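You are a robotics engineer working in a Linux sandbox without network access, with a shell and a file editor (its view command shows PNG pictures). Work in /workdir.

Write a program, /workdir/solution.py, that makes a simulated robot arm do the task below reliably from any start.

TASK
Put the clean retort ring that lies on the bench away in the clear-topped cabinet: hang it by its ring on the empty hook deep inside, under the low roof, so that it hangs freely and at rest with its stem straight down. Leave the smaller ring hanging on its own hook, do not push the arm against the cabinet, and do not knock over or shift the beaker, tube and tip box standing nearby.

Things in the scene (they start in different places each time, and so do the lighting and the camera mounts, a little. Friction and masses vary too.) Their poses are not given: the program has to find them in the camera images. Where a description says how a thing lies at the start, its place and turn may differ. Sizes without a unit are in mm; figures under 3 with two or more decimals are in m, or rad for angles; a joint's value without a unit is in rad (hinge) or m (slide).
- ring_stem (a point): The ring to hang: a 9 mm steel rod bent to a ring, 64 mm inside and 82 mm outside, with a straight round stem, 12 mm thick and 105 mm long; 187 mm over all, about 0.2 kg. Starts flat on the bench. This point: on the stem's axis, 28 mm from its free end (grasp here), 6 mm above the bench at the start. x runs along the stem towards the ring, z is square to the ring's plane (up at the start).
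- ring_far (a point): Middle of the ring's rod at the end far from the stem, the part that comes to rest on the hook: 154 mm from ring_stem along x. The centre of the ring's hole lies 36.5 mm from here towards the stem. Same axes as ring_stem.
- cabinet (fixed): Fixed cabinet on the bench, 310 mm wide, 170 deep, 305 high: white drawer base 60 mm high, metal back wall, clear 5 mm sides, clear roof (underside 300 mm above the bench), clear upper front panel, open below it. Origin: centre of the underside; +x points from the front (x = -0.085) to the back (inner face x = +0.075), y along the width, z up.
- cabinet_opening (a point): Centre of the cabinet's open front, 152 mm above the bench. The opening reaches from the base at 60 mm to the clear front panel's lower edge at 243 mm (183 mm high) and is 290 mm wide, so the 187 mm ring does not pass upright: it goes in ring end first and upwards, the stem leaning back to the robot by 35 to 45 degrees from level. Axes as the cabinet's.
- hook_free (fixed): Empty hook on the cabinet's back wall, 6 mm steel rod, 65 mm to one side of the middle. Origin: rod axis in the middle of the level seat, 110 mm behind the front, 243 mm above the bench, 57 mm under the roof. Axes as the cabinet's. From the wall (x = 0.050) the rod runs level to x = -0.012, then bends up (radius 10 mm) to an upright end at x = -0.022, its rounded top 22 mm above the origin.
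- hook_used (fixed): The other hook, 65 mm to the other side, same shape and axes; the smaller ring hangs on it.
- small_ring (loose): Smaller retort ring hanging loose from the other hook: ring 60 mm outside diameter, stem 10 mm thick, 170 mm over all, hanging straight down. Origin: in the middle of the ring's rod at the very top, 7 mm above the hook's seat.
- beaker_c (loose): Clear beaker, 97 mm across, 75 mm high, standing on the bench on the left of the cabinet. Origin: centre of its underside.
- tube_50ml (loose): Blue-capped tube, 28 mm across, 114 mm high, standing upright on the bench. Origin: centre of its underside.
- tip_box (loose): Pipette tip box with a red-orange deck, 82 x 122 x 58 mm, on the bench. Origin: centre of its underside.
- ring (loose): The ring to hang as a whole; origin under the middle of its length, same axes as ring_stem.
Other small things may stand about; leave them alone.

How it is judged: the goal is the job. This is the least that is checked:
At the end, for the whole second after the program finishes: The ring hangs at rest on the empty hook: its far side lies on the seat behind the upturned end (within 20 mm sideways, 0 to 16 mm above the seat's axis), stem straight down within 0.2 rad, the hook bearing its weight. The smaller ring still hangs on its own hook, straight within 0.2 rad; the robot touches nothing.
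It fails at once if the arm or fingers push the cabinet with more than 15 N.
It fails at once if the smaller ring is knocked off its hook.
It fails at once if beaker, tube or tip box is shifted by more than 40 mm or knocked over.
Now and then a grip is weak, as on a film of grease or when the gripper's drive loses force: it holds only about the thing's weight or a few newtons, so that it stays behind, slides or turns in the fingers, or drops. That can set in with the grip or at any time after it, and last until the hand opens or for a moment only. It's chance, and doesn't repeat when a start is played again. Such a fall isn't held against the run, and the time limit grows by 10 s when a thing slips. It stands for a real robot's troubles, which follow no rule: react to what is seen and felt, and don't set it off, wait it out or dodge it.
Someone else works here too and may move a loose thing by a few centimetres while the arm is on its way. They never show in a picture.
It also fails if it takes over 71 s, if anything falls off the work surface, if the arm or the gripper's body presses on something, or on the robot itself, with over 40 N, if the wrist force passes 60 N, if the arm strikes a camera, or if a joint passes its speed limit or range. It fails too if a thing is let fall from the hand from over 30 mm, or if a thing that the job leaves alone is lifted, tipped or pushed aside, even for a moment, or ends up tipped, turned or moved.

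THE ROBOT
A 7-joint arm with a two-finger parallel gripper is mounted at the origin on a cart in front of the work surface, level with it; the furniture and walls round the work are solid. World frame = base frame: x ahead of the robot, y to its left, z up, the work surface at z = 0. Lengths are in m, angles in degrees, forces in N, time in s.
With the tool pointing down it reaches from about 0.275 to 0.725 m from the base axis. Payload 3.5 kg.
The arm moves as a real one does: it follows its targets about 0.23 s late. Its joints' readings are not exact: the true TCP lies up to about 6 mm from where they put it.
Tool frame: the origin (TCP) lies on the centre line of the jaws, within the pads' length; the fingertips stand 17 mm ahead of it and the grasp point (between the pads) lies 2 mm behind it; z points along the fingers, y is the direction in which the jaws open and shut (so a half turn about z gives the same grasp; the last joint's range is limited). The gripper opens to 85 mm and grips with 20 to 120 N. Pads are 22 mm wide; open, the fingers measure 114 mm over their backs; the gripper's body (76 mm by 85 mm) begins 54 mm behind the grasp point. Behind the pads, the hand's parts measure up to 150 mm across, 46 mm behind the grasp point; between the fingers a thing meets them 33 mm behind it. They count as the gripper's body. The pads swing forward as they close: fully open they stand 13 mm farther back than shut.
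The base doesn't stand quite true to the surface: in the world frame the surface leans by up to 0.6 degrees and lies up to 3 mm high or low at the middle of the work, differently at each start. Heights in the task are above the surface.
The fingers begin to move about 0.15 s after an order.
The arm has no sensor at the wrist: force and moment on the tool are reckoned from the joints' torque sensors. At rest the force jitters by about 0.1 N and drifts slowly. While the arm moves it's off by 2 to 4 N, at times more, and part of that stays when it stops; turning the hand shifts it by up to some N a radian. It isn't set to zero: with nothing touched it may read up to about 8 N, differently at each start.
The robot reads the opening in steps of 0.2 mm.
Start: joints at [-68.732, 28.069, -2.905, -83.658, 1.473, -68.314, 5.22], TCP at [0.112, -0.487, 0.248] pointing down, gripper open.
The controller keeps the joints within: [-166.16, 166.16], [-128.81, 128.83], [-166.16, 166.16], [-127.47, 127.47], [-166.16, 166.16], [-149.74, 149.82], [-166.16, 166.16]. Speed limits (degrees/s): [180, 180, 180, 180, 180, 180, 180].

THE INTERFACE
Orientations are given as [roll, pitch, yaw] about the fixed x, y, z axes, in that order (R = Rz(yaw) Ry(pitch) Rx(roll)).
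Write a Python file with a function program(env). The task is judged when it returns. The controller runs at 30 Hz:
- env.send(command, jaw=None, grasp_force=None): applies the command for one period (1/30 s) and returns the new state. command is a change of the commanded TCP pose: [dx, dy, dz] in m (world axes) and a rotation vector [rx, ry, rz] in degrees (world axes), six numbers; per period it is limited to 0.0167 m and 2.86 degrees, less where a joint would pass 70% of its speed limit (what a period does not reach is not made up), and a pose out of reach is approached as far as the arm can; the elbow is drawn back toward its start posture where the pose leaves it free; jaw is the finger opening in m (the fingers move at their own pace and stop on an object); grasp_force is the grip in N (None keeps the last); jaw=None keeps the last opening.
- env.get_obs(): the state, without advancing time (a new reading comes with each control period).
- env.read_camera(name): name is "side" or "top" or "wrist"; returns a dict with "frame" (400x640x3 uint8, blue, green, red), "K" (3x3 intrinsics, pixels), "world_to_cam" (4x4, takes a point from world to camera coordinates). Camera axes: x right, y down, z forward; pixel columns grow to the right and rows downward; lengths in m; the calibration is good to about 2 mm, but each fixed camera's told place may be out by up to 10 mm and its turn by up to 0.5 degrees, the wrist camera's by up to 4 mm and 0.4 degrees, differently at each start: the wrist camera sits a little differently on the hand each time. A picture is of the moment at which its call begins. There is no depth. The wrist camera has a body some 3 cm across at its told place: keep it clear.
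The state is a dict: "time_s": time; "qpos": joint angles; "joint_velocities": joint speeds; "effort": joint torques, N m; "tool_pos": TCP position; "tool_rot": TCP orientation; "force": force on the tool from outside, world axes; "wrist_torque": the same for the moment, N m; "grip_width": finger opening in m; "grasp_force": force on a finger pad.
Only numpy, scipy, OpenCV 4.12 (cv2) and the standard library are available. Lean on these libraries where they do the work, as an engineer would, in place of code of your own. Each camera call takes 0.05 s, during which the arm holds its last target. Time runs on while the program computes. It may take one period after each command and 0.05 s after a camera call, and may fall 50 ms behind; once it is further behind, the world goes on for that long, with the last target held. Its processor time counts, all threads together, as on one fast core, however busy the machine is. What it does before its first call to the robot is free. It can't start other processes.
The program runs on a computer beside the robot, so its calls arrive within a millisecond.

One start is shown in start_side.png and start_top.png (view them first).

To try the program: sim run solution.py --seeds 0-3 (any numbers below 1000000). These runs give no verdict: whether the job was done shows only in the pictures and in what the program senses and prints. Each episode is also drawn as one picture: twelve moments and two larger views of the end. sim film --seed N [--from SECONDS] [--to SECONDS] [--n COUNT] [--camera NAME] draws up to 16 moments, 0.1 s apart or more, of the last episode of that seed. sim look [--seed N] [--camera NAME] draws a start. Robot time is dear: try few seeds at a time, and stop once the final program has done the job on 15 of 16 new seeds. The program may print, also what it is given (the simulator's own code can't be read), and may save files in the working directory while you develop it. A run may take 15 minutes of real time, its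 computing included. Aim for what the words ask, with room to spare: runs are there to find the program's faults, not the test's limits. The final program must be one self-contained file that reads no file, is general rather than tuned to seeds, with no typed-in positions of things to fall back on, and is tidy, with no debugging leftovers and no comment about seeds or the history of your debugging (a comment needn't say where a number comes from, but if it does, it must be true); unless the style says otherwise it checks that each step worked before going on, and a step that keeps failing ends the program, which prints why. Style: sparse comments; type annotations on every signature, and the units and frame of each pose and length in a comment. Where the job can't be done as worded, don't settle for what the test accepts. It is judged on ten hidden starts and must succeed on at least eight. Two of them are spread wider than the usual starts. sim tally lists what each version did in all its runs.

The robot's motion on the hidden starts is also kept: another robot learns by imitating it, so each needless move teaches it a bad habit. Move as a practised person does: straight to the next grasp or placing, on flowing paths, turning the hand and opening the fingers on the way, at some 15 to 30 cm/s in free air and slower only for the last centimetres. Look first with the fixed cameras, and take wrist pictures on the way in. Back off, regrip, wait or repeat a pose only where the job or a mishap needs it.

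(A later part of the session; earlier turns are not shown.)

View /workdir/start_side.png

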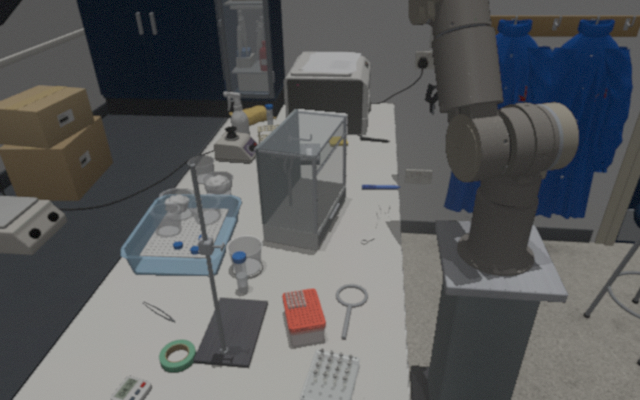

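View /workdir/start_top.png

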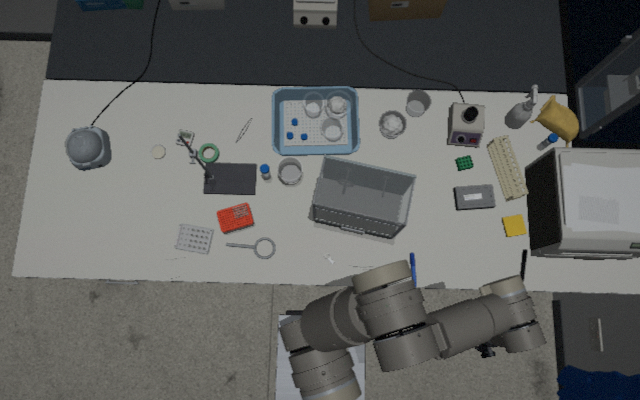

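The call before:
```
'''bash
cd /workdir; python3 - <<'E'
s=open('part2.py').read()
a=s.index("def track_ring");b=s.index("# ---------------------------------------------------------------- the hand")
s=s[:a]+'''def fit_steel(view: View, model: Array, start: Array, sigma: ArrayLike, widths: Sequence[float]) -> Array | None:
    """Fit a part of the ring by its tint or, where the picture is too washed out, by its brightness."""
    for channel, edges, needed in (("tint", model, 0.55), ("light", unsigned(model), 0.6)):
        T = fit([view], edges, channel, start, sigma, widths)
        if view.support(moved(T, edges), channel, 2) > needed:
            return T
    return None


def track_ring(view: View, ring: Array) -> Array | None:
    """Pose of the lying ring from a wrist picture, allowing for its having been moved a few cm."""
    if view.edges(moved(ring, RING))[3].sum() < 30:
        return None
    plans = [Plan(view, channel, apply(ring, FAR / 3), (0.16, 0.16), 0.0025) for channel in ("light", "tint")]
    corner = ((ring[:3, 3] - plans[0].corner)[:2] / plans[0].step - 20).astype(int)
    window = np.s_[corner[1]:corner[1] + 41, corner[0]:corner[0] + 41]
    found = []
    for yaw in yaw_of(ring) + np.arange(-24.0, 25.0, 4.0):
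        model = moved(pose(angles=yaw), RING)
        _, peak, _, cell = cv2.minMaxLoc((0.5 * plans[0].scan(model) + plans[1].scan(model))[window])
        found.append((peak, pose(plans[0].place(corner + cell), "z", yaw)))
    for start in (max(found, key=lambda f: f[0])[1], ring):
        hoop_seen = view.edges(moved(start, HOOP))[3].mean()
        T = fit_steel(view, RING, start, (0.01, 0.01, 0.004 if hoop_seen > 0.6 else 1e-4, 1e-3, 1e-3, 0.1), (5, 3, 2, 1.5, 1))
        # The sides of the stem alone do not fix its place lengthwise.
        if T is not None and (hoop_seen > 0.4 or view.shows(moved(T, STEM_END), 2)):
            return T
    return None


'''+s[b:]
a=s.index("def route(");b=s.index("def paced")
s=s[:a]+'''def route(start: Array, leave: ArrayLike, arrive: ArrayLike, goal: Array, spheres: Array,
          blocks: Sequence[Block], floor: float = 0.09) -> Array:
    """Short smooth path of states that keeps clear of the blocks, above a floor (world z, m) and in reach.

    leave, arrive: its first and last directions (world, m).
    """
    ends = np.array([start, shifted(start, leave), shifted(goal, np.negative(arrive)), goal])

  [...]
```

```text
  1 r 0.628 rel  13 T 17.7 lost   2 q2  -13  50 q3  -18  40 q4 -127 q5  -41  66 q7  -35 136 | hand  38 ring  33 panel 13 stem 13 tip 10 roof 15 pitch 35 52 lean 14 0 
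  2 r 0.637 rel  17 T 18.4 lost   0 q2  -10  52 q3  -29  38 q4 -126 q5  -52  45 q7  -43 147 | hand  10 ring  29 panel 11 stem 13 tip 10 roof 15 pitch 32 50 lean 19 -0.012 
  3 r 0.623 rel  11 T 17.2 lost  30 q2  -16  49 q3  -20  27 q4 -127 q5  -36  66 q7  -31 162 | hand  46 ring  34 panel 13 stem 13 tip 10 roof 15 pitch 33 52 lean 14 0 
  4 r 0.605 rel  12 T 16.3 lost  42 q2  -19  49 q3  -32  20 q4 -127 q5  -37  31 q7  -33 159 | hand  50 ring  35 panel 15 stem 10 tip 10 roof 15 pitch 23 40 lean 15 0 
  5 r 0.669 rel   6 T 17.3 lost  10 q2   -6  55 q3  -19  22 q4 -118 q5  -39  53 q7  -16 145 | hand  21 ring  14 panel 13 stem 13 tip 10 roof 15 pitch 37 52 lean 14 0 
  6 r 0.643 rel   6 T 17.2 lost   0 q2  -10  49 q3  -32  26 q4 -125 q5  -39  36 q7  -17 164 | hand  52 ring  34 panel 14 stem 13 tip 10 roof 15 pitch 28 46 lean 14 0 
  7 r 0.619 rel   5 T 23.0 lost   0 q2  -13  51 q3  -44  14 q4 -116 q5   -1  52 q7  -57 134 | hand  28 ring  33 panel 14 stem 13 tip 10 roof 15 pitch 29 46 lean 14 0 SLIDE
  8 r 0.636 rel  11 T 17.0 lost   4 q2  -13  47 q3  -30  25 q4 -127 q5  -38  37 q7  -30 157 | hand  23 ring  34 panel 14 stem 13 tip 10 roof 15 pitch 27 44 lean 14 0 
  9 r 0.631 rel   4 T 20.0 lost   0 q2  -11  49 q3  -50  13 q4 -114 q5   -3  56 q7 -108 134 | hand  82 ring  34 panel 14 stem 13 tip 10 roof 15 pitch 30 48 lean 14 0 
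 10 r 0.671 rel   5 T 17.2 lost   1 q2   -5  53 q3  -27  21 q4 -118 q5  -39  41 q7  -14 166 | hand  22 ring  34 panel 13 stem 13 tip 10 roof 15 pitch 33 52 lean 14 0 
 11 r 0.600 rel   3 T 18.8 lost   0 q2  -16  51 q3  -55  13 q4 -119 q5   -4  48 q7  -96 144 | hand  79 ring  34 panel 15 stem 11 tip 10 roof 15 pitch 25 41 lean 14 0 
 12 r 0.625 rel   5 T 18.8 lost   0 q2  -12  56 q3  -52  16 q4 -115 q5   -2  47 q7  -92 161 | hand  41 ring  33 panel 15 stem 12 tip 10 roof 15 pitch 26 43 lean 14 0 
 13 r 0.652 rel  11 T 24.4 lost   0 q2   -6  52 q3  -43  23 q4 -107 q5   -7  65 q7 -105 128 | hand  24 ring  33 panel 13 stem 13 tip 10 roof 15 pitch 38 52 lean 14 0 SLIDE
 14 r 0.645 rel  15 T 17.3 lost   0 q2   -7  49 q3  -33  19 q4 -115 q5  -25  46 q7  -38 144 | hand  16 ring  33 panel 14 stem 13 tip 10 roof 15 pitch 28 46 lean 14 -0.012 
 16 r 0.623 rel   4 T 17.9 lost   0 q2  -13  49 q3  -46  17 q4 -117 q5   -6  40 q7  -30 165 | hand  35 ring  34 panel 15 stem 12 tip 10 roof 15 pitch 26 43 lean 14 0 
 17 r 0.640 rel  12 T 17.2 lost  29 q2  -13  51 q3  -18  37 q4 -127 q5  -37  63 q7  -32 166 | hand  41 ring  34 panel 13 stem 13 tip 10 roof 15 pitch 37 52 lean 14 0 
 18 r 0.652 rel  -0 T 17.3 lost   0 q2   -8  50 q3  -39  17 q4 -117 q5  -31  44 q7    2 166 | hand  11 ring  34 panel 13 stem 13 tip 10 roof 15 pitch 31 51 lean 14 0.012 
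 19 r 0.637 rel  -1 T 16.6 lost   3 q2  -11  51 q3  -24  29 q4 -121 q5  -39  38 q7    3 161 | hand  34 ring  28 panel 14 stem 13 tip 10 roof 15 pitch 29 47 lean 14 0 
 20 r 0.626 rel  15 T 19.9 lost   0 q2   -9  49 q3  -54  17 q4 -110 q5    1  50 q7 -125 141 | hand  30 ring  34 panel 15 stem 12 tip 10 roof 15 pitch 26 42 lean 14 0 
 21 r 0.575 rel   6 T 16.4 lost  33 q2  -22  50 q3  -31  21 q4 -127 q5  -37  35 q7  -19 148 | hand  38 ring  34 panel 14 stem 10 tip 10 roof 15 pitch 24 40 lean 16 0 
 22 r 0.596 rel  14 T 16.2 lost  48 q2  -19  49 q3  -31  20 q4 -127 q5  -37  30 q7  -38 158 | hand  55 ring  35 panel 14 stem  9 tip 10 roof 15 pitch 23 39 lean 16 0 
 23 r 0.620 rel  -8 T 19.2 lost   0 q2  -14  58 q3  -54  22 q4 -121 q5  -21  47 q7  -89 166 | hand  78 ring  33 panel 15 stem 11 tip 10 roof 15 pitch 25 41 lean 14 0 
 25 r 0.689 rel  10 T 23.5 lost   0 q2   -2  51 q3  -29  15 q4 -110 q5    0  61 q7  -74 134 | hand  27 ring  33 panel 13 stem 13 tip 10 roof 15 pitch 40 52 lean 14 0 SLIDE
 26 r 0.653 rel  11 T 18.9 lost   0 q2   -6  51 q3  -46  19 q4 -110 q5    0  49 q7  -72 146 | hand  16 ring  33 panel 14 stem 13 tip 10 roof 15 pitch 29 48 lean 14 -0.012 
 27 r 0.662 rel  13 T 18.2 lost   0 q2   -7  48 q3  -20  26 q4 -127 q5  -40  59 q7  -33 132 | hand  19 ring  24 panel 13 stem 13 tip 10 roof 15 pitch 40 52 lean 14 0 
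 28 r 0.554 rel  -8 T 20.5 lost  12 q2  -26  69 q3  -63  42 q4 -127 q5  -35  56 q7    3 166 | hand  22 ring  34 panel 13 stem 10 tip 10 roof 15 pitch 23 39 lean 18 0 SLIDE
 29 r 0.580 rel  -2 T 16.9 lost   2 q2  -21  50 q3  -36  27 q4 -127 q5  -40  30 q7    2 159 | hand  18 ring  24 panel 14 stem  9 tip 10 roof 15 pitch 22 38 lean 16 0 
 30 r 0.647 rel  14 T 17.4 lost   0 q2  -10  48 q3  -33  24 q4 -127 q5  -38  46 q7  -37 145 | hand  36 ring  34 panel 14 stem 13 tip 10 roof 15 pitch 29 47 lean 14 0 
 31 r 0.666 rel  10 T 20.9 lost   0 q2   -5  48 q3  -41  20 q4 -109 q5   -6  64 q7 -152 130 | hand  40 ring  32 panel 13 stem 13 tip 10 roof 15 pitch 39 52 lean 14 0 
 32 r 0.624 rel  -2 T 16.3 lost   0 q2  -13  47 q3  -47  31 q4 -125 q5  -40  43 q7    4 166 | hand  14 ring  33 panel 14 stem 13 tip 10 roof 15 pitch 28 45 lean 14 0 
 33 r 0.572 rel  -2 T 16.6 lost  12 q2  -22  49 q3  -34  23 q4 -127 q5  -40  28 q7    3 161 | hand  62 ring  35 panel 14 stem  8 tip 10 roof 15 pitch 22 38 lean 17 0 
 34 r 0.683 rel  15 T 19.6 lost   0 q2   -2  49 q3  -38  18 q4 -111 q5   -4  60 q7  -39 141 | hand  59 ring  34 panel 13 stem 13 tip 10 roof 15 pitch 35 52 lean 14 0 
 35 r 0.650 rel   5 T 20.1 lost   0 q2   -9  52 q3  -45  15 q4 -115 q5   -4  53 q7  -74 143 | hand  12 ring  34 panel 11 stem 13 tip 10 roof 15 pitch 38 52 lean 19 -0.012 
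 36 r 0.626 rel   2 T 19.7 lost   0 q2  -12  57 q3  -53  21 q4 -116 q5   -7  48 q7 -107 166 | hand  20 ring  26 panel 14 stem 13 tip 10 roof 15 pitch 27 44 lean 14 0 
 37 r 0.597 rel  13 T 16.9 lost  14 q2  -17  48 q3  -27  22 q4 -127 q5  -35  56 q7  -37 126 | hand  38 ring  34 panel 14 stem 13 tip 10 roof 15 pitch 30 47 lean 14 0 
 38 r 0.554 rel  10 T 16.1 lost  31 q2 -112  28 q3   -6  96 q4 -127 q5    1 110 q7  -29 147 | hand  40 ring  32 panel 13 stem  7 tip 10 roof 14 pitch 21 35 lean 19 0 
 39 r 0.632 rel   5 T 17.6 lost   0 q2  -11  48 q3  -30  25 q4 -125 q5  -39  53 q7  -15 141 | hand  40 ring  34 panel 14 stem 13 tip 10 roof 15 pitch 30 49 lean 14 0 
 40 r 0.626 rel  -0 T 17.4 lost   0 q2  -12  54 q3  -44  24 q4 -122 q5  -37  40 q7    1 166 | hand  28 ring  34 panel 14 stem 13 tip 10 roof 15 pitch 28 45 lean 14 0 
 41 r 0.612 rel  20 T 20.2 lost   0 q2   -9  48 q3  -41  19 q4 -109 q5    1  67 q7 -115 113 | hand  36 ring  31 panel 13 stem 13 tip 10 roof 15 pitch 39 52 lean 14 0 
 42 r 0.604 rel  15 T 19.3 lost   0 q2  -13  54 q3  -56  14 q4 -117 q5    1  44 q7  -85 148 | hand  77 ring  33 panel 14 stem 10 tip 10 roof 15 pitch 24 40 lean 16 0 
 43 r 0.687 rel  21 T 20.6 lost   0 q2    0  46 q3  -30  19 q4 -104 q5    1  62 q7  -98 121 | hand  28 ring  34 panel 13 stem 13 tip 10 roof 15 pitch 40 52 lean 14 0 
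 44 r 0.657 rel  24 T 20.5 lost   0 q2   -2  45 q3  -45  19 q4 -110 q5    1  71 q7  -93 121 | hand  59 ring  33 panel 13 stem 13 tip 10 roof 15 pitch 33 52 lean 14 0 
 45 r 0.596 rel   6 T 19.0 lost   0 q2  -17  49 q3  -51  13 q4 -118 q5    1  47 q7  -75 135 | hand  44 ring  34 panel 14 stem 12 tip 10 roof 15 pitch 25 42 lean 14 0 
 46 r 0.644 rel  16 T 19.7 lost   0 q2   -7  49 q3  -51  14 q4 -111 q5    1  52 q7 -102 134 | hand  36 ring  33 panel 14 stem 13 tip 10 roof 15 pitch 28 46 lean 14 0 
 47 r 0.648 rel  -6 T 19.9 lost   0 q2   -9  55 q3  -51  14 q4 -116 q5  -22  50 q7  -81 154 | hand  80 ring  35 panel 14 stem 13 tip 10 roof 15 pitch 29 47 lean 14 0 
 48 r 0.625 rel  12 T 20.1 lost   0 q2  -11  48 q3  -56  15 q4 -111 q5    1  51 q7 -135 148 | hand  79 ring  33 panel 15 stem 11 tip 10 roof 15 pitch 25 42 lean 14 0 
 49 r 0.629 rel  -0 T 20.3 lost   0 q2  -12  50 q3  -51  20 q4 -117 q5  -10  52 q7 -133 143 | hand  38 ring  25 panel 14 stem 13 tip 10 roof 15 pitch 28 45 lean 14 0 
 50 r 0.621 rel   8 T 18.7 lost   0 q2  -13  53 q3  -54  11 q4 -114 q5    1  48 q7  -95 158 | hand  57 ring  34 panel 15 stem 11 tip 10 roof 15 pitch 25 42 lean 14 0 
 51 r 0.615 rel  -2 T 18.2 lost   0 q2  -15  49 q3  -48  19 q4 -120 q5  -12  44 q7  -33 152 | hand  48 ring  33 panel 15 stem 11 tip 10 roof 15 pitch 25 42 lean 14 0 
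 52 r 0.664 rel   2 T 19.4 lost   0 q2   -6  51 q3  -43  17 q4 -112 q5  -10  46 q7  -46 165 | hand  41 ring  34 panel 13 stem 13 tip 10 roof 15 pitch 33 52 lean 14 0 
 53 r 0.610 rel  18 T 18.6 lost   0 q2  -13  49 q3  -26  35 q4 -125 q5  -38  67 q7  -46 119 | hand  33 ring  33 panel 13 stem 13 tip 10 roof 15 pitch 37 52 lean 14 0 
 54 r 0.657 rel  15 T 18.1 lost   0 q2   -7  47 q3  -34  19 q4 -120 q5  -26  52 q7  -38 143 | hand  39 ring  33 panel 14 stem 13 tip 10 roof 15 pitch 31 49 lean 14 0 
 55 r 0.581 rel  -1 T 22.6 lost   0 q2  -21  52 q3  -51  21 q4 -122 q5  -16  40 q7  -42 156 | hand  30 ring  33 panel 14 stem  9 tip 10 roof 15 pitch 22 39 lean 16 0 SLIDE
 56 r 0.663 rel  15 T 20.4 lost   0 q2   -4  50 q3  -48  20 q4 -111 q5    0  61 q7 -119 136 | hand  49 ring  33 panel 13 stem 13 tip 10 roof 15 pitch 32 50 lean 14 0 
 57 r 0.586 rel   4 T 16.7 lost   0 q2  -19  48 q3  -33  36 q4 -125 q5  -44  35 q7  -11 149 | hand  37 ring  33 panel 14 stem 10 tip 10 roof 15 pitch 24 40 lean 15 0 
 58 r 0.604 rel  -2 T 16.6 lost   0 q2  -17  47 q3  -49  29 q4 -127 q5  -39  43 q7    3 166 | hand  43 ring  34 panel 15 stem 11 tip 10 roof 15 pitch 25 42 lean 14 0 
 59 r 0.643 rel  12 T 17.0 lost  10 q2  -11  47 q3  -20  26 q4 -127 q5  -39  63 q7  -32 132 | hand  40 ring  34 panel 13 stem 13 tip 10 roof 15 pitch 38 52 lean 14 0 
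 60 r 0.669 rel  13 T 16.8 lost  31 q2   -7  51 q3  -19  29 q4 -123 q5  -38  47 q7  -33 162 | hand  44 ring  35 panel 13 stem 13 tip 10 roof 15 pitch 32 51 lean 14 0 
 61 r 0.663 rel   9 T 17.0 lost   3 q2   -7  45 q3  -19  25 q4 -127 q5  -38  58 q7  -23 139 | hand  65 ring  34 panel 13 stem 13 tip 10 roof 15 pitch 38 52 lean 14 0 
 62 r 0.636 rel   5 T 18.7 lost   0 q2  -10  53 q3  -48  16 q4 -114 q5   -2  46 q7  -65 158 | hand  48 ring  33 panel 14 stem 13 tip 10 roof 15 pitch 28 45 lean 14 0 
 63 r 0.607 rel  11 T 16.9 lost  17 q2  -17  47 q3  -29  21 q4 -127 q5  -36  55 q7  -31 130 | hand  37 ring  33 panel 14 stem 13 tip 10 roof 15 pitch 30 47 lean 14 0 
 64 r 0.636 rel   9 T 16.2 lost  19 q2  -14  47 q3  -27  25 q4 -127 q5  -36  34 q7  -24 165 | hand  75 ring  34 panel 14 stem 13 tip 10 roof 15 pitch 27 45 lean 14 0 
 65 r 0.619 rel  -3 T 17.0 lost   3 q2  -15  61 q3  -38  43 q4 -126 q5  -32  36 q7    4 166 | hand  95 ring  26 panel 15 stem 12 tip 10 roof 15 pitch 25 43 lean 14 0 
 66 r 0.584 rel   6 T 16.1 lost  18 q2  -22  61 q3  -38  33 q4 -127 q5  -32  28 q7  -20 166 | hand  15 ring  31 panel 14 stem  8 tip 10 roof 15 pitch 21 38 lean 17 0.006 
 67 r 0.596 rel   9 T 16.2 lost  31 q2  -19  48 q3  -27  22 q4 -127 q5  -36  45 q7  -26 154 | hand  52 ring  35 panel 14 stem 13 tip 10 roof 15 pitch 27 44 lean 14 0 
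 68 r 0.623 rel  11 T 16.5 lost   0 q2  -13  48 q3  -31  29 q4 -127 q5  -41  34 q7  -30 158 | hand  25 ring  34 panel 15 stem 11 tip 10 roof 15 pitch 25 42 lean 14 0 
 69 r 0.610 rel   7 T 16.8 lost   8 q2  -17  50 q3  -25  32 q4 -127 q5  -38  45 q7  -20 149 | hand  18 ring  34 panel 14 stem 13 tip 10 roof 15 pitch 28 45 lean 14 0 
 70 r 0.639 rel  22 T 17.0 lost   7 q2  -11  50 q3  -26  24 q4 -127 q5  -36  50 q7  -51 134 | hand  30 ring  33 panel 14 stem 13 tip 10 roof 15 pitch 29 46 lean 14 0 
 71 r 0.587 rel  -0 T 22.0 lost   0 q2  -20  52 q3  -50  20 q4 -122 q5   -8  42 q7  -45 153 | hand  23 ring  33 panel 14 stem  9 tip 10 roof 15 pitch 23 39 lean 16 0 SLIDE
 72 r 0.629 rel   3 T 16.2 lost  11 q2  -13  58 q3  -39  39 q4 -124 q5  -36  36 q7   -7 166 | hand  48 ring  21 panel 14 stem 13 tip 10 roof 15 pitch 27 45 lean 14 0 
 73 r 0.622 rel  18 T 17.9 lost   2 q2  -13  48 q3  -20  25 q4 -127 q5  -36  64 q7  -46 120 | hand  38 ring  34 panel 13 stem 13 tip 10 roof 15 pitch 39 52 lean 14 0 
 74 r 0.624 rel   4 T 15.9 lost   5 q2  -14  46 q3  -37  28 q4 -127 q5  -37  34 q7  -11 166 | hand  56 ring  34 panel 15 stem 12 tip 10 roof 15 pitch 26 43 lean 14 0 
 75 r 0.624 rel  13 T 17.9 lost  34 q2  -17  65 q3  -36  34 q4 -127 q5  -35  68 q7  -35 166 | hand  41 ring  34 panel 13 stem 13 tip 10 roof 15 pitch 35 52 lean 14 0 
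 76 r 0.637 rel  12 T 22.2 lost   0 q2  -10  49 q3  -45  18 q4 -122 q5  -16  45 q7  -33 144 | hand  29 ring  35 panel 14 stem 13 tip 10 roof 15 pitch 27 44 lean 14 0 SLIDE
 77 r 0.635 rel  -5 T 18.4 lost   0 q2  -11  48 q3  -43  20 q4 -118 q5  -20  41 q7  -19 156 | hand  42 ring  33 panel 14 stem 13 tip 10 roof 15 pitch 28 45 lean 14 0 
 78 r 0.619 rel  14 T 16.5 lost  23 q2  -16  50 q3  -28  29 q4 -127 q5  -37  35 q7  -39 155 | hand  38 ring  34 panel 15 stem 11 tip 10 roof 15 pitch 24 41 lean 14 0 
 79 r 0.569 rel  -4 T 20.6 lost   0 q2  -22  53 q3  -59  22 q4 -125 q5  -10  44 q7 -148 163 | hand  69 ring  34 panel 14 stem  8 tip 10 roof 14 pitch 21 37 lean 17 0 
 80 r 0.573 rel  -5 T 23.2 lost   0 q2  -22  62 q3  -57  24 q4 -125 q5  -11  50 q7 -111 166 | hand  27 ring  34 panel 14 stem 10 tip 10 roof 15 pitch 23 40 lean 16 0 SLIDE
 81 r 0.657 rel   2 T 18.3 lost   0 q2   -7  50 q3  -39  18 q4 -113 q5  -10  60 q7  -26 144 | hand  34 ring  26 panel 13 stem 13 tip 10 roof 15 pitch 33 52 lean 14 0 
 83 r 0.680 rel   5 T 17.6 lost   3 q2   -5  48 q3  -21  21 q4 -122 q5  -37  51 q7  -14 152 | hand  94 ring  34 panel 13 stem 13 tip 10 roof 15 pitch 38 52 lean 14 0 
 84 r 0.642 rel  15 T 18.8 lost   0 q2   -7  49 q3  -47  13 q4 -115 q5    1  50 q7  -63 136 | hand  65 ring  33 panel 14 stem 13 tip 10 roof 15 pitch 28 46 lean 14 0 
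 85 r 0.689 rel  10 T 16.9 lost   3 q2   -2  51 q3  -16  11 q4 -117 q5  -43  52 q7  -24 140 | hand  37 ring  33 panel 13 stem 13 tip 10 roof 15 pitch 40 52 lean 14 0 
 86 r 0.673 rel   4 T 21.3 lost   0 q2   -4  53 q3  -35  16 q4 -112 q5  -20  41 q7  -10 165 | hand  24 ring  33 panel 13 stem 13 tip 10 roof 15 pitch 34 52 lean 14 0 SLIDE
 87 r 0.667 rel  10 T 17.4 lost  14 q2   -6  54 q3  -16  26 q4 -120 q5  -40  57 q7  -27 138 | hand  17 ring  30 panel 13 stem 13 tip 10 roof 15 pitch 39 52 lean 14 0 
 88 r 0.610 rel   0 T 15.6 lost   3 q2  -16  47 q3  -45  35 q4 -127 q5  -36  38 q7   -1 166 | hand  40 ring  33 panel 15 stem 11 tip 10 roof 15 pitch 25 42 lean 14 0 
 89 r 0.656 rel  -0 T 17.2 lost   0 q2   -8  53 q3  -25  23 q4 -118 q5  -39  46 q7    1 156 | hand  31 ring  33 panel 13 stem 13 tip 10 roof 15 pitch 32 51 lean 14 0 
 90 r 0.618 rel   9 T 17.2 lost   0 q2  -13  49 q3  -35  28 q4 -127 q5  -39  33 q7  -25 160 | hand  40 ring  34 panel 15 stem 11 tip 10 roof 15 pitch 24 41 lean 14 0 
 91 r 0.641 rel  -1 T 21.4 lost   1 q2  -11  65 q3  -26  33 q4 -120 q5  -38  39 q7    4 166 | hand  28 ring  33 panel 14 stem 13 tip 10 roof 15 pitch 29 48 lean 14 0 SLIDE
 92 r 0.674 rel   9 T 17.0 lost  15 q2   -6  47 q3  -24  25 q4 -124 q5  -37  44 q7  -24 160 | hand  76 ring  34 panel 13 stem 13 tip 10 roof 15 pitch 33 52 lean 14 0 
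 93 r 0.576 rel  10 T 20.2 lost  32 q2  -22  52 q3  -27  24 q4 -127 q5  -34  39 q7  -29 156 | hand  33 ring  33 panel 14 stem 12 tip 10 roof 15 pitch 26 42 lean 16 0 SLIDE
 94 r 0.626 rel   2 T 18.7 lost   0 q2  -13  53 q3  -49  16 q4 -117 q5   -8  44 q7  -53 166 | hand  28 ring  34 panel 14 stem 13 tip 10 roof 15 pitch 27 44 lean 14 0 
 95 r 0.588 rel  -3 T 18.3 lost   0 q2  -20  49 q3  -50  22 q4 -123 q5   -9  40 q7  -42 159 | hand  13 ring  33 panel 14 stem  9 tip 10 roof 15 pitch 22 39 lean 16 0 
 96 r 0.611 rel  -2 T 16.0 lost   2 q2  -16  49 q3  -48  42 q4 -127 q5  -35  42 q7    3 166 | hand  63 ring  35 panel 15 stem 12 tip 10 roof 15 pitch 26 43 lean 14 0 
 97 r 0.600 rel   9 T 19.1 lost   0 q2  -15  50 q3  -48  18 q4 -115 q5    1  51 q7  -78 126 | hand  32 ring  33 panel 14 stem 13 tip 10 roof 15 pitch 27 45 lean 14 0 
 98 r 0.601 rel   6 T 16.3 lost   0 q2  -17  48 q3  -35  36 q4 -127 q5  -44  30 q7  -19 166 | hand  29 ring  33 panel 15 stem  9 tip 10 roof 15 pitch 23 40 lean 15 0 
 99 r 0.652 rel  13 T 17.4 lost  21 q2  -10  50 q3  -13  38 q4 -126 q5  -39  60 q7  -35 137 | hand  37 ring  34 panel 13 stem 13 tip 10 roof 15 pitch 39 52 lean 14 0 
100 r 0.615 rel   4 T 20.2 lost   0 q2  -14  52 q3  -57  15 q4 -116 q5   -1  51 q7 -148 165 | hand  51 ring  33 panel 15 stem 11 tip 10 roof 15 pitch 24 41 lean 14 0 
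101 r 0.642 rel   6 T 18.8 lost   0 q2  -10  48 q3  -41  15 q4 -118 q5   -9  67 q7  -17 136 | hand  31 ring  27 panel 13 stem 13 tip 10 roof 15 pitch 33 52 lean 14 0 
102 r 0.616 rel  -8 T 17.5 lost   0 q2  -14  52 q3  -57  25 q4 -120 q5  -32  55 q7    5 166 | hand  31 ring  34 panel 14 stem 13 tip 10 roof 15 pitch 29 47 lean 14 0 
104 r 0.625 rel  -2 T 19.6 lost   0 q2  -13  54 q3  -53  15 q4 -118 q5  -14  50 q7  -97 166 | hand  82 ring  34 panel 14 stem 13 tip 10 roof 15 pitch 28 45 lean 14 0 
105 r 0.655 rel  10 T 18.0 lost   0 q2   -8  48 q3  -24  22 q4 -125 q5  -38  62 q7  -26 135 | hand  23 ring  33 panel 13 stem 13 tip 10 roof 15 pitch 38 52 lean 14 0 
106 r 0.631 rel   5 T 16.7 lost   0 q2  -12  52 q3  -34  27 q4 -127 q5  -52  34 q7  -13 165 | hand   9 ring  34 panel 14 stem 13 tip 10 roof 15 pitch 27 44 lean 14 0.012 
107 r 0.643 rel  13 T 19.2 lost   0 q2   -7  46 q3  -37  15 q4 -107 q5    1  66 q7  -85 124 | hand  32 ring  34 panel 13 stem 13 tip 10 roof 15 pitch 39 52 lean 14 0 
108 r 0.624 rel   8 T 16.1 lost   0 q2  -12  48 q3  -31  30 q4 -127 q5  -41  33 q7  -23 164 | hand  38 ring  33 panel 15 stem 11 tip 10 roof 15 pitch 25 42 lean 14 0 
109 r 0.586 rel  -7 T 20.6 lost   2 q2  -20  54 q3  -58  24 q4 -124 q5  -14  47 q7 -147 166 | hand  72 ring  33 panel 14 stem  8 tip 10 roof 15 pitch 22 38 lean 16 0 
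110 r 0.585 rel   6 T 16.0 lost  26 q2  -22  63 q3  -38  29 q4 -127 q5  -34  28 q7  -20 166 | hand  39 ring  17 panel 14 stem  8 tip 10 roof 15 pitch 22 38 lean 16 0 
111 r 0.587 rel  -7 T 15.9 lost   0 q2  -19  52 q3  -38  44 q4 -126 q5  -38  29 q7    4 166 | hand  39 ring  34 panel 14 stem  8 tip 10 roof 15 pitch 22 38 lean 16 0 
112 r 0.547 rel  -3 T 16.3 lost  22 q2  -26  50 q3  -55  22 q4 -127 q5  -41  45 q7    2 166 | hand  39 ring  32 panel 13 stem  7 tip 10 roof 14 pitch 21 37 lean 19 0 
113 r 0.605 rel  -5 T 17.6 lost   0 q2  -17  47 q3  -46  23 q4 -121 q5  -16  38 q7  -13 161 | hand  39 ring  33 panel 15 stem 10 tip 10 roof 15 pitch 23 40 lean 15 0 
115 r 0.615 rel   4 T 16.5 lost   3 q2  -15  46 q3  -28  25 q4 -127 q5  -37  41 q7  -11 149 | hand  52 ring  33 panel 14 stem 13 tip 10 roof 15 pitch 27 44 lean 14 0 
116 r 0.637 rel   3 T 16.6 lost   0 q2  -11  50 q3  -35  25 q4 -127 q5  -50  39 q7   -9 166 | hand  14 ring  33 panel 11 stem 13 tip 10 roof 15 pitch 32 52 lean 19 0 
117 r 0.608 rel   6 T 16.5 lost  13 q2  -17  48 q3  -28  24 q4 -127 q5  -36  44 q7  -19 145 | hand  56 ring  34 panel 14 stem 13 tip 10 roof 15 pitch 27 45 lean 14 0 
118 r 0.664 rel   0 T 19.3 lost   0 q2   -6  52 q3  -42  20 q4 -112 q5  -13  44 q7  -32 166 | hand  16 ring  30 panel 13 stem 13 tip 10 roof 15 pitch 34 52 lean 14 0 
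119 r 0.648 rel   0 T 20.4 lost   0 q2   -9  54 q3  -51  18 q4 -114 q5  -11  55 q7 -115 143 | hand  49 ring  34 panel 13 stem 13 tip 10 roof 15 pitch 31 50 lean 14 0 
120 r 0.608 rel   9 T 16.5 lost   4 q2  -16  49 q3  -31  28 q4 -127 q5  -40  30 q7  -26 164 | hand  38 ring  33 panel 15 stem 10 tip 10 roof 15 pitch 23 40 lean 15 0 
121 r 0.639 rel   8 T 19.6 lost   0 q2   -9  49 q3  -43  16 q4 -111 q5    1  70 q7  -90 130 | hand  39 ring  33 panel 13 stem 13 tip 10 roof 15 pitch 34 52 lean 14 0 
122 r 0.643 rel  10 T 17.9 lost   0 q2   -8  48 q3  -41  16 q4 -116 q5  -14  43 q7  -28 149 | hand  28 ring  33 panel 14 stem 13 tip 10 roof 15 pitch 28 46 lean 14 0 
123 r 0.612 rel   1 T 16.3 lost   7 q2  -16  63 q3  -36  45 q4 -126 q5  -34  38 q7   -2 166 | hand  51 ring  35 panel 15 stem 12 tip 10 roof 15 pitch 25 42 lean 14 0 
124 r 0.620 rel   7 T 16.1 lost   3 q2  -15  49 q3  -32  32 q4 -127 q5  -39  32 q7  -21 166 | hand  40 ring  34 panel 15 stem 11 tip 10 roof 15 pitch 25 42 lean 14 0 
125 r 0.535 rel  -4 T 23.1 lost   3 q2  -30  54 q3  -59  29 q4 -127 q5  -27  42 q7 -105 166 | hand  22 ring  33 panel 14 stem  7 tip 10 roof 14 pitch 20 33 lean 19 0 SLIDE
126 r 0.623 rel  17 T 16.8 lost  38 q2  -18  59 q3  -26  38 q4 -127 q5  -32  38 q7  -44 166 | hand  34 ring  17 panel 15 stem 12 tip 10 roof 15 pitch 26 42 lean 14 0 
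127 r 0.632 rel  12 T 18.1 lost  22 q2  -15  50 q3  -22  34 q4 -127 q5  -39  66 q7  -33 131 | hand  17 ring  27 panel 13 stem 13 tip 10 roof 15 pitch 35 52 lean 14 0 
128 r 0.628 rel   7 T 18.3 lost   0 q2  -11  53 q3  -50  15 q4 -114 q5    1  45 q7  -64 158 | hand  39 ring  33 panel 14 stem 12 tip 10 roof 15 pitch 26 43 lean 14 0 
129 r 0.605 rel  18 T 17.1 lost  43 q2  -18  47 q3  -23  21 q4 -127 q5  -35  67 q7  -47 133 | hand  43 ring  34 panel 13 stem 13 tip 10 roof 15 pitch 36 52 lean 14 0 
130 r 0.643 rel  16 T 17.1 lost  20 q2  -14  49 q3  -29  22 q4 -127 q5  -36  45 q7  -42 147 | hand  21 ring  27 panel 14 stem 13 tip 10 roof 15 pitch 29 46 lean 14 0 

real	0m33.588s
user	1m56.908s
sys	0m0.141s
```

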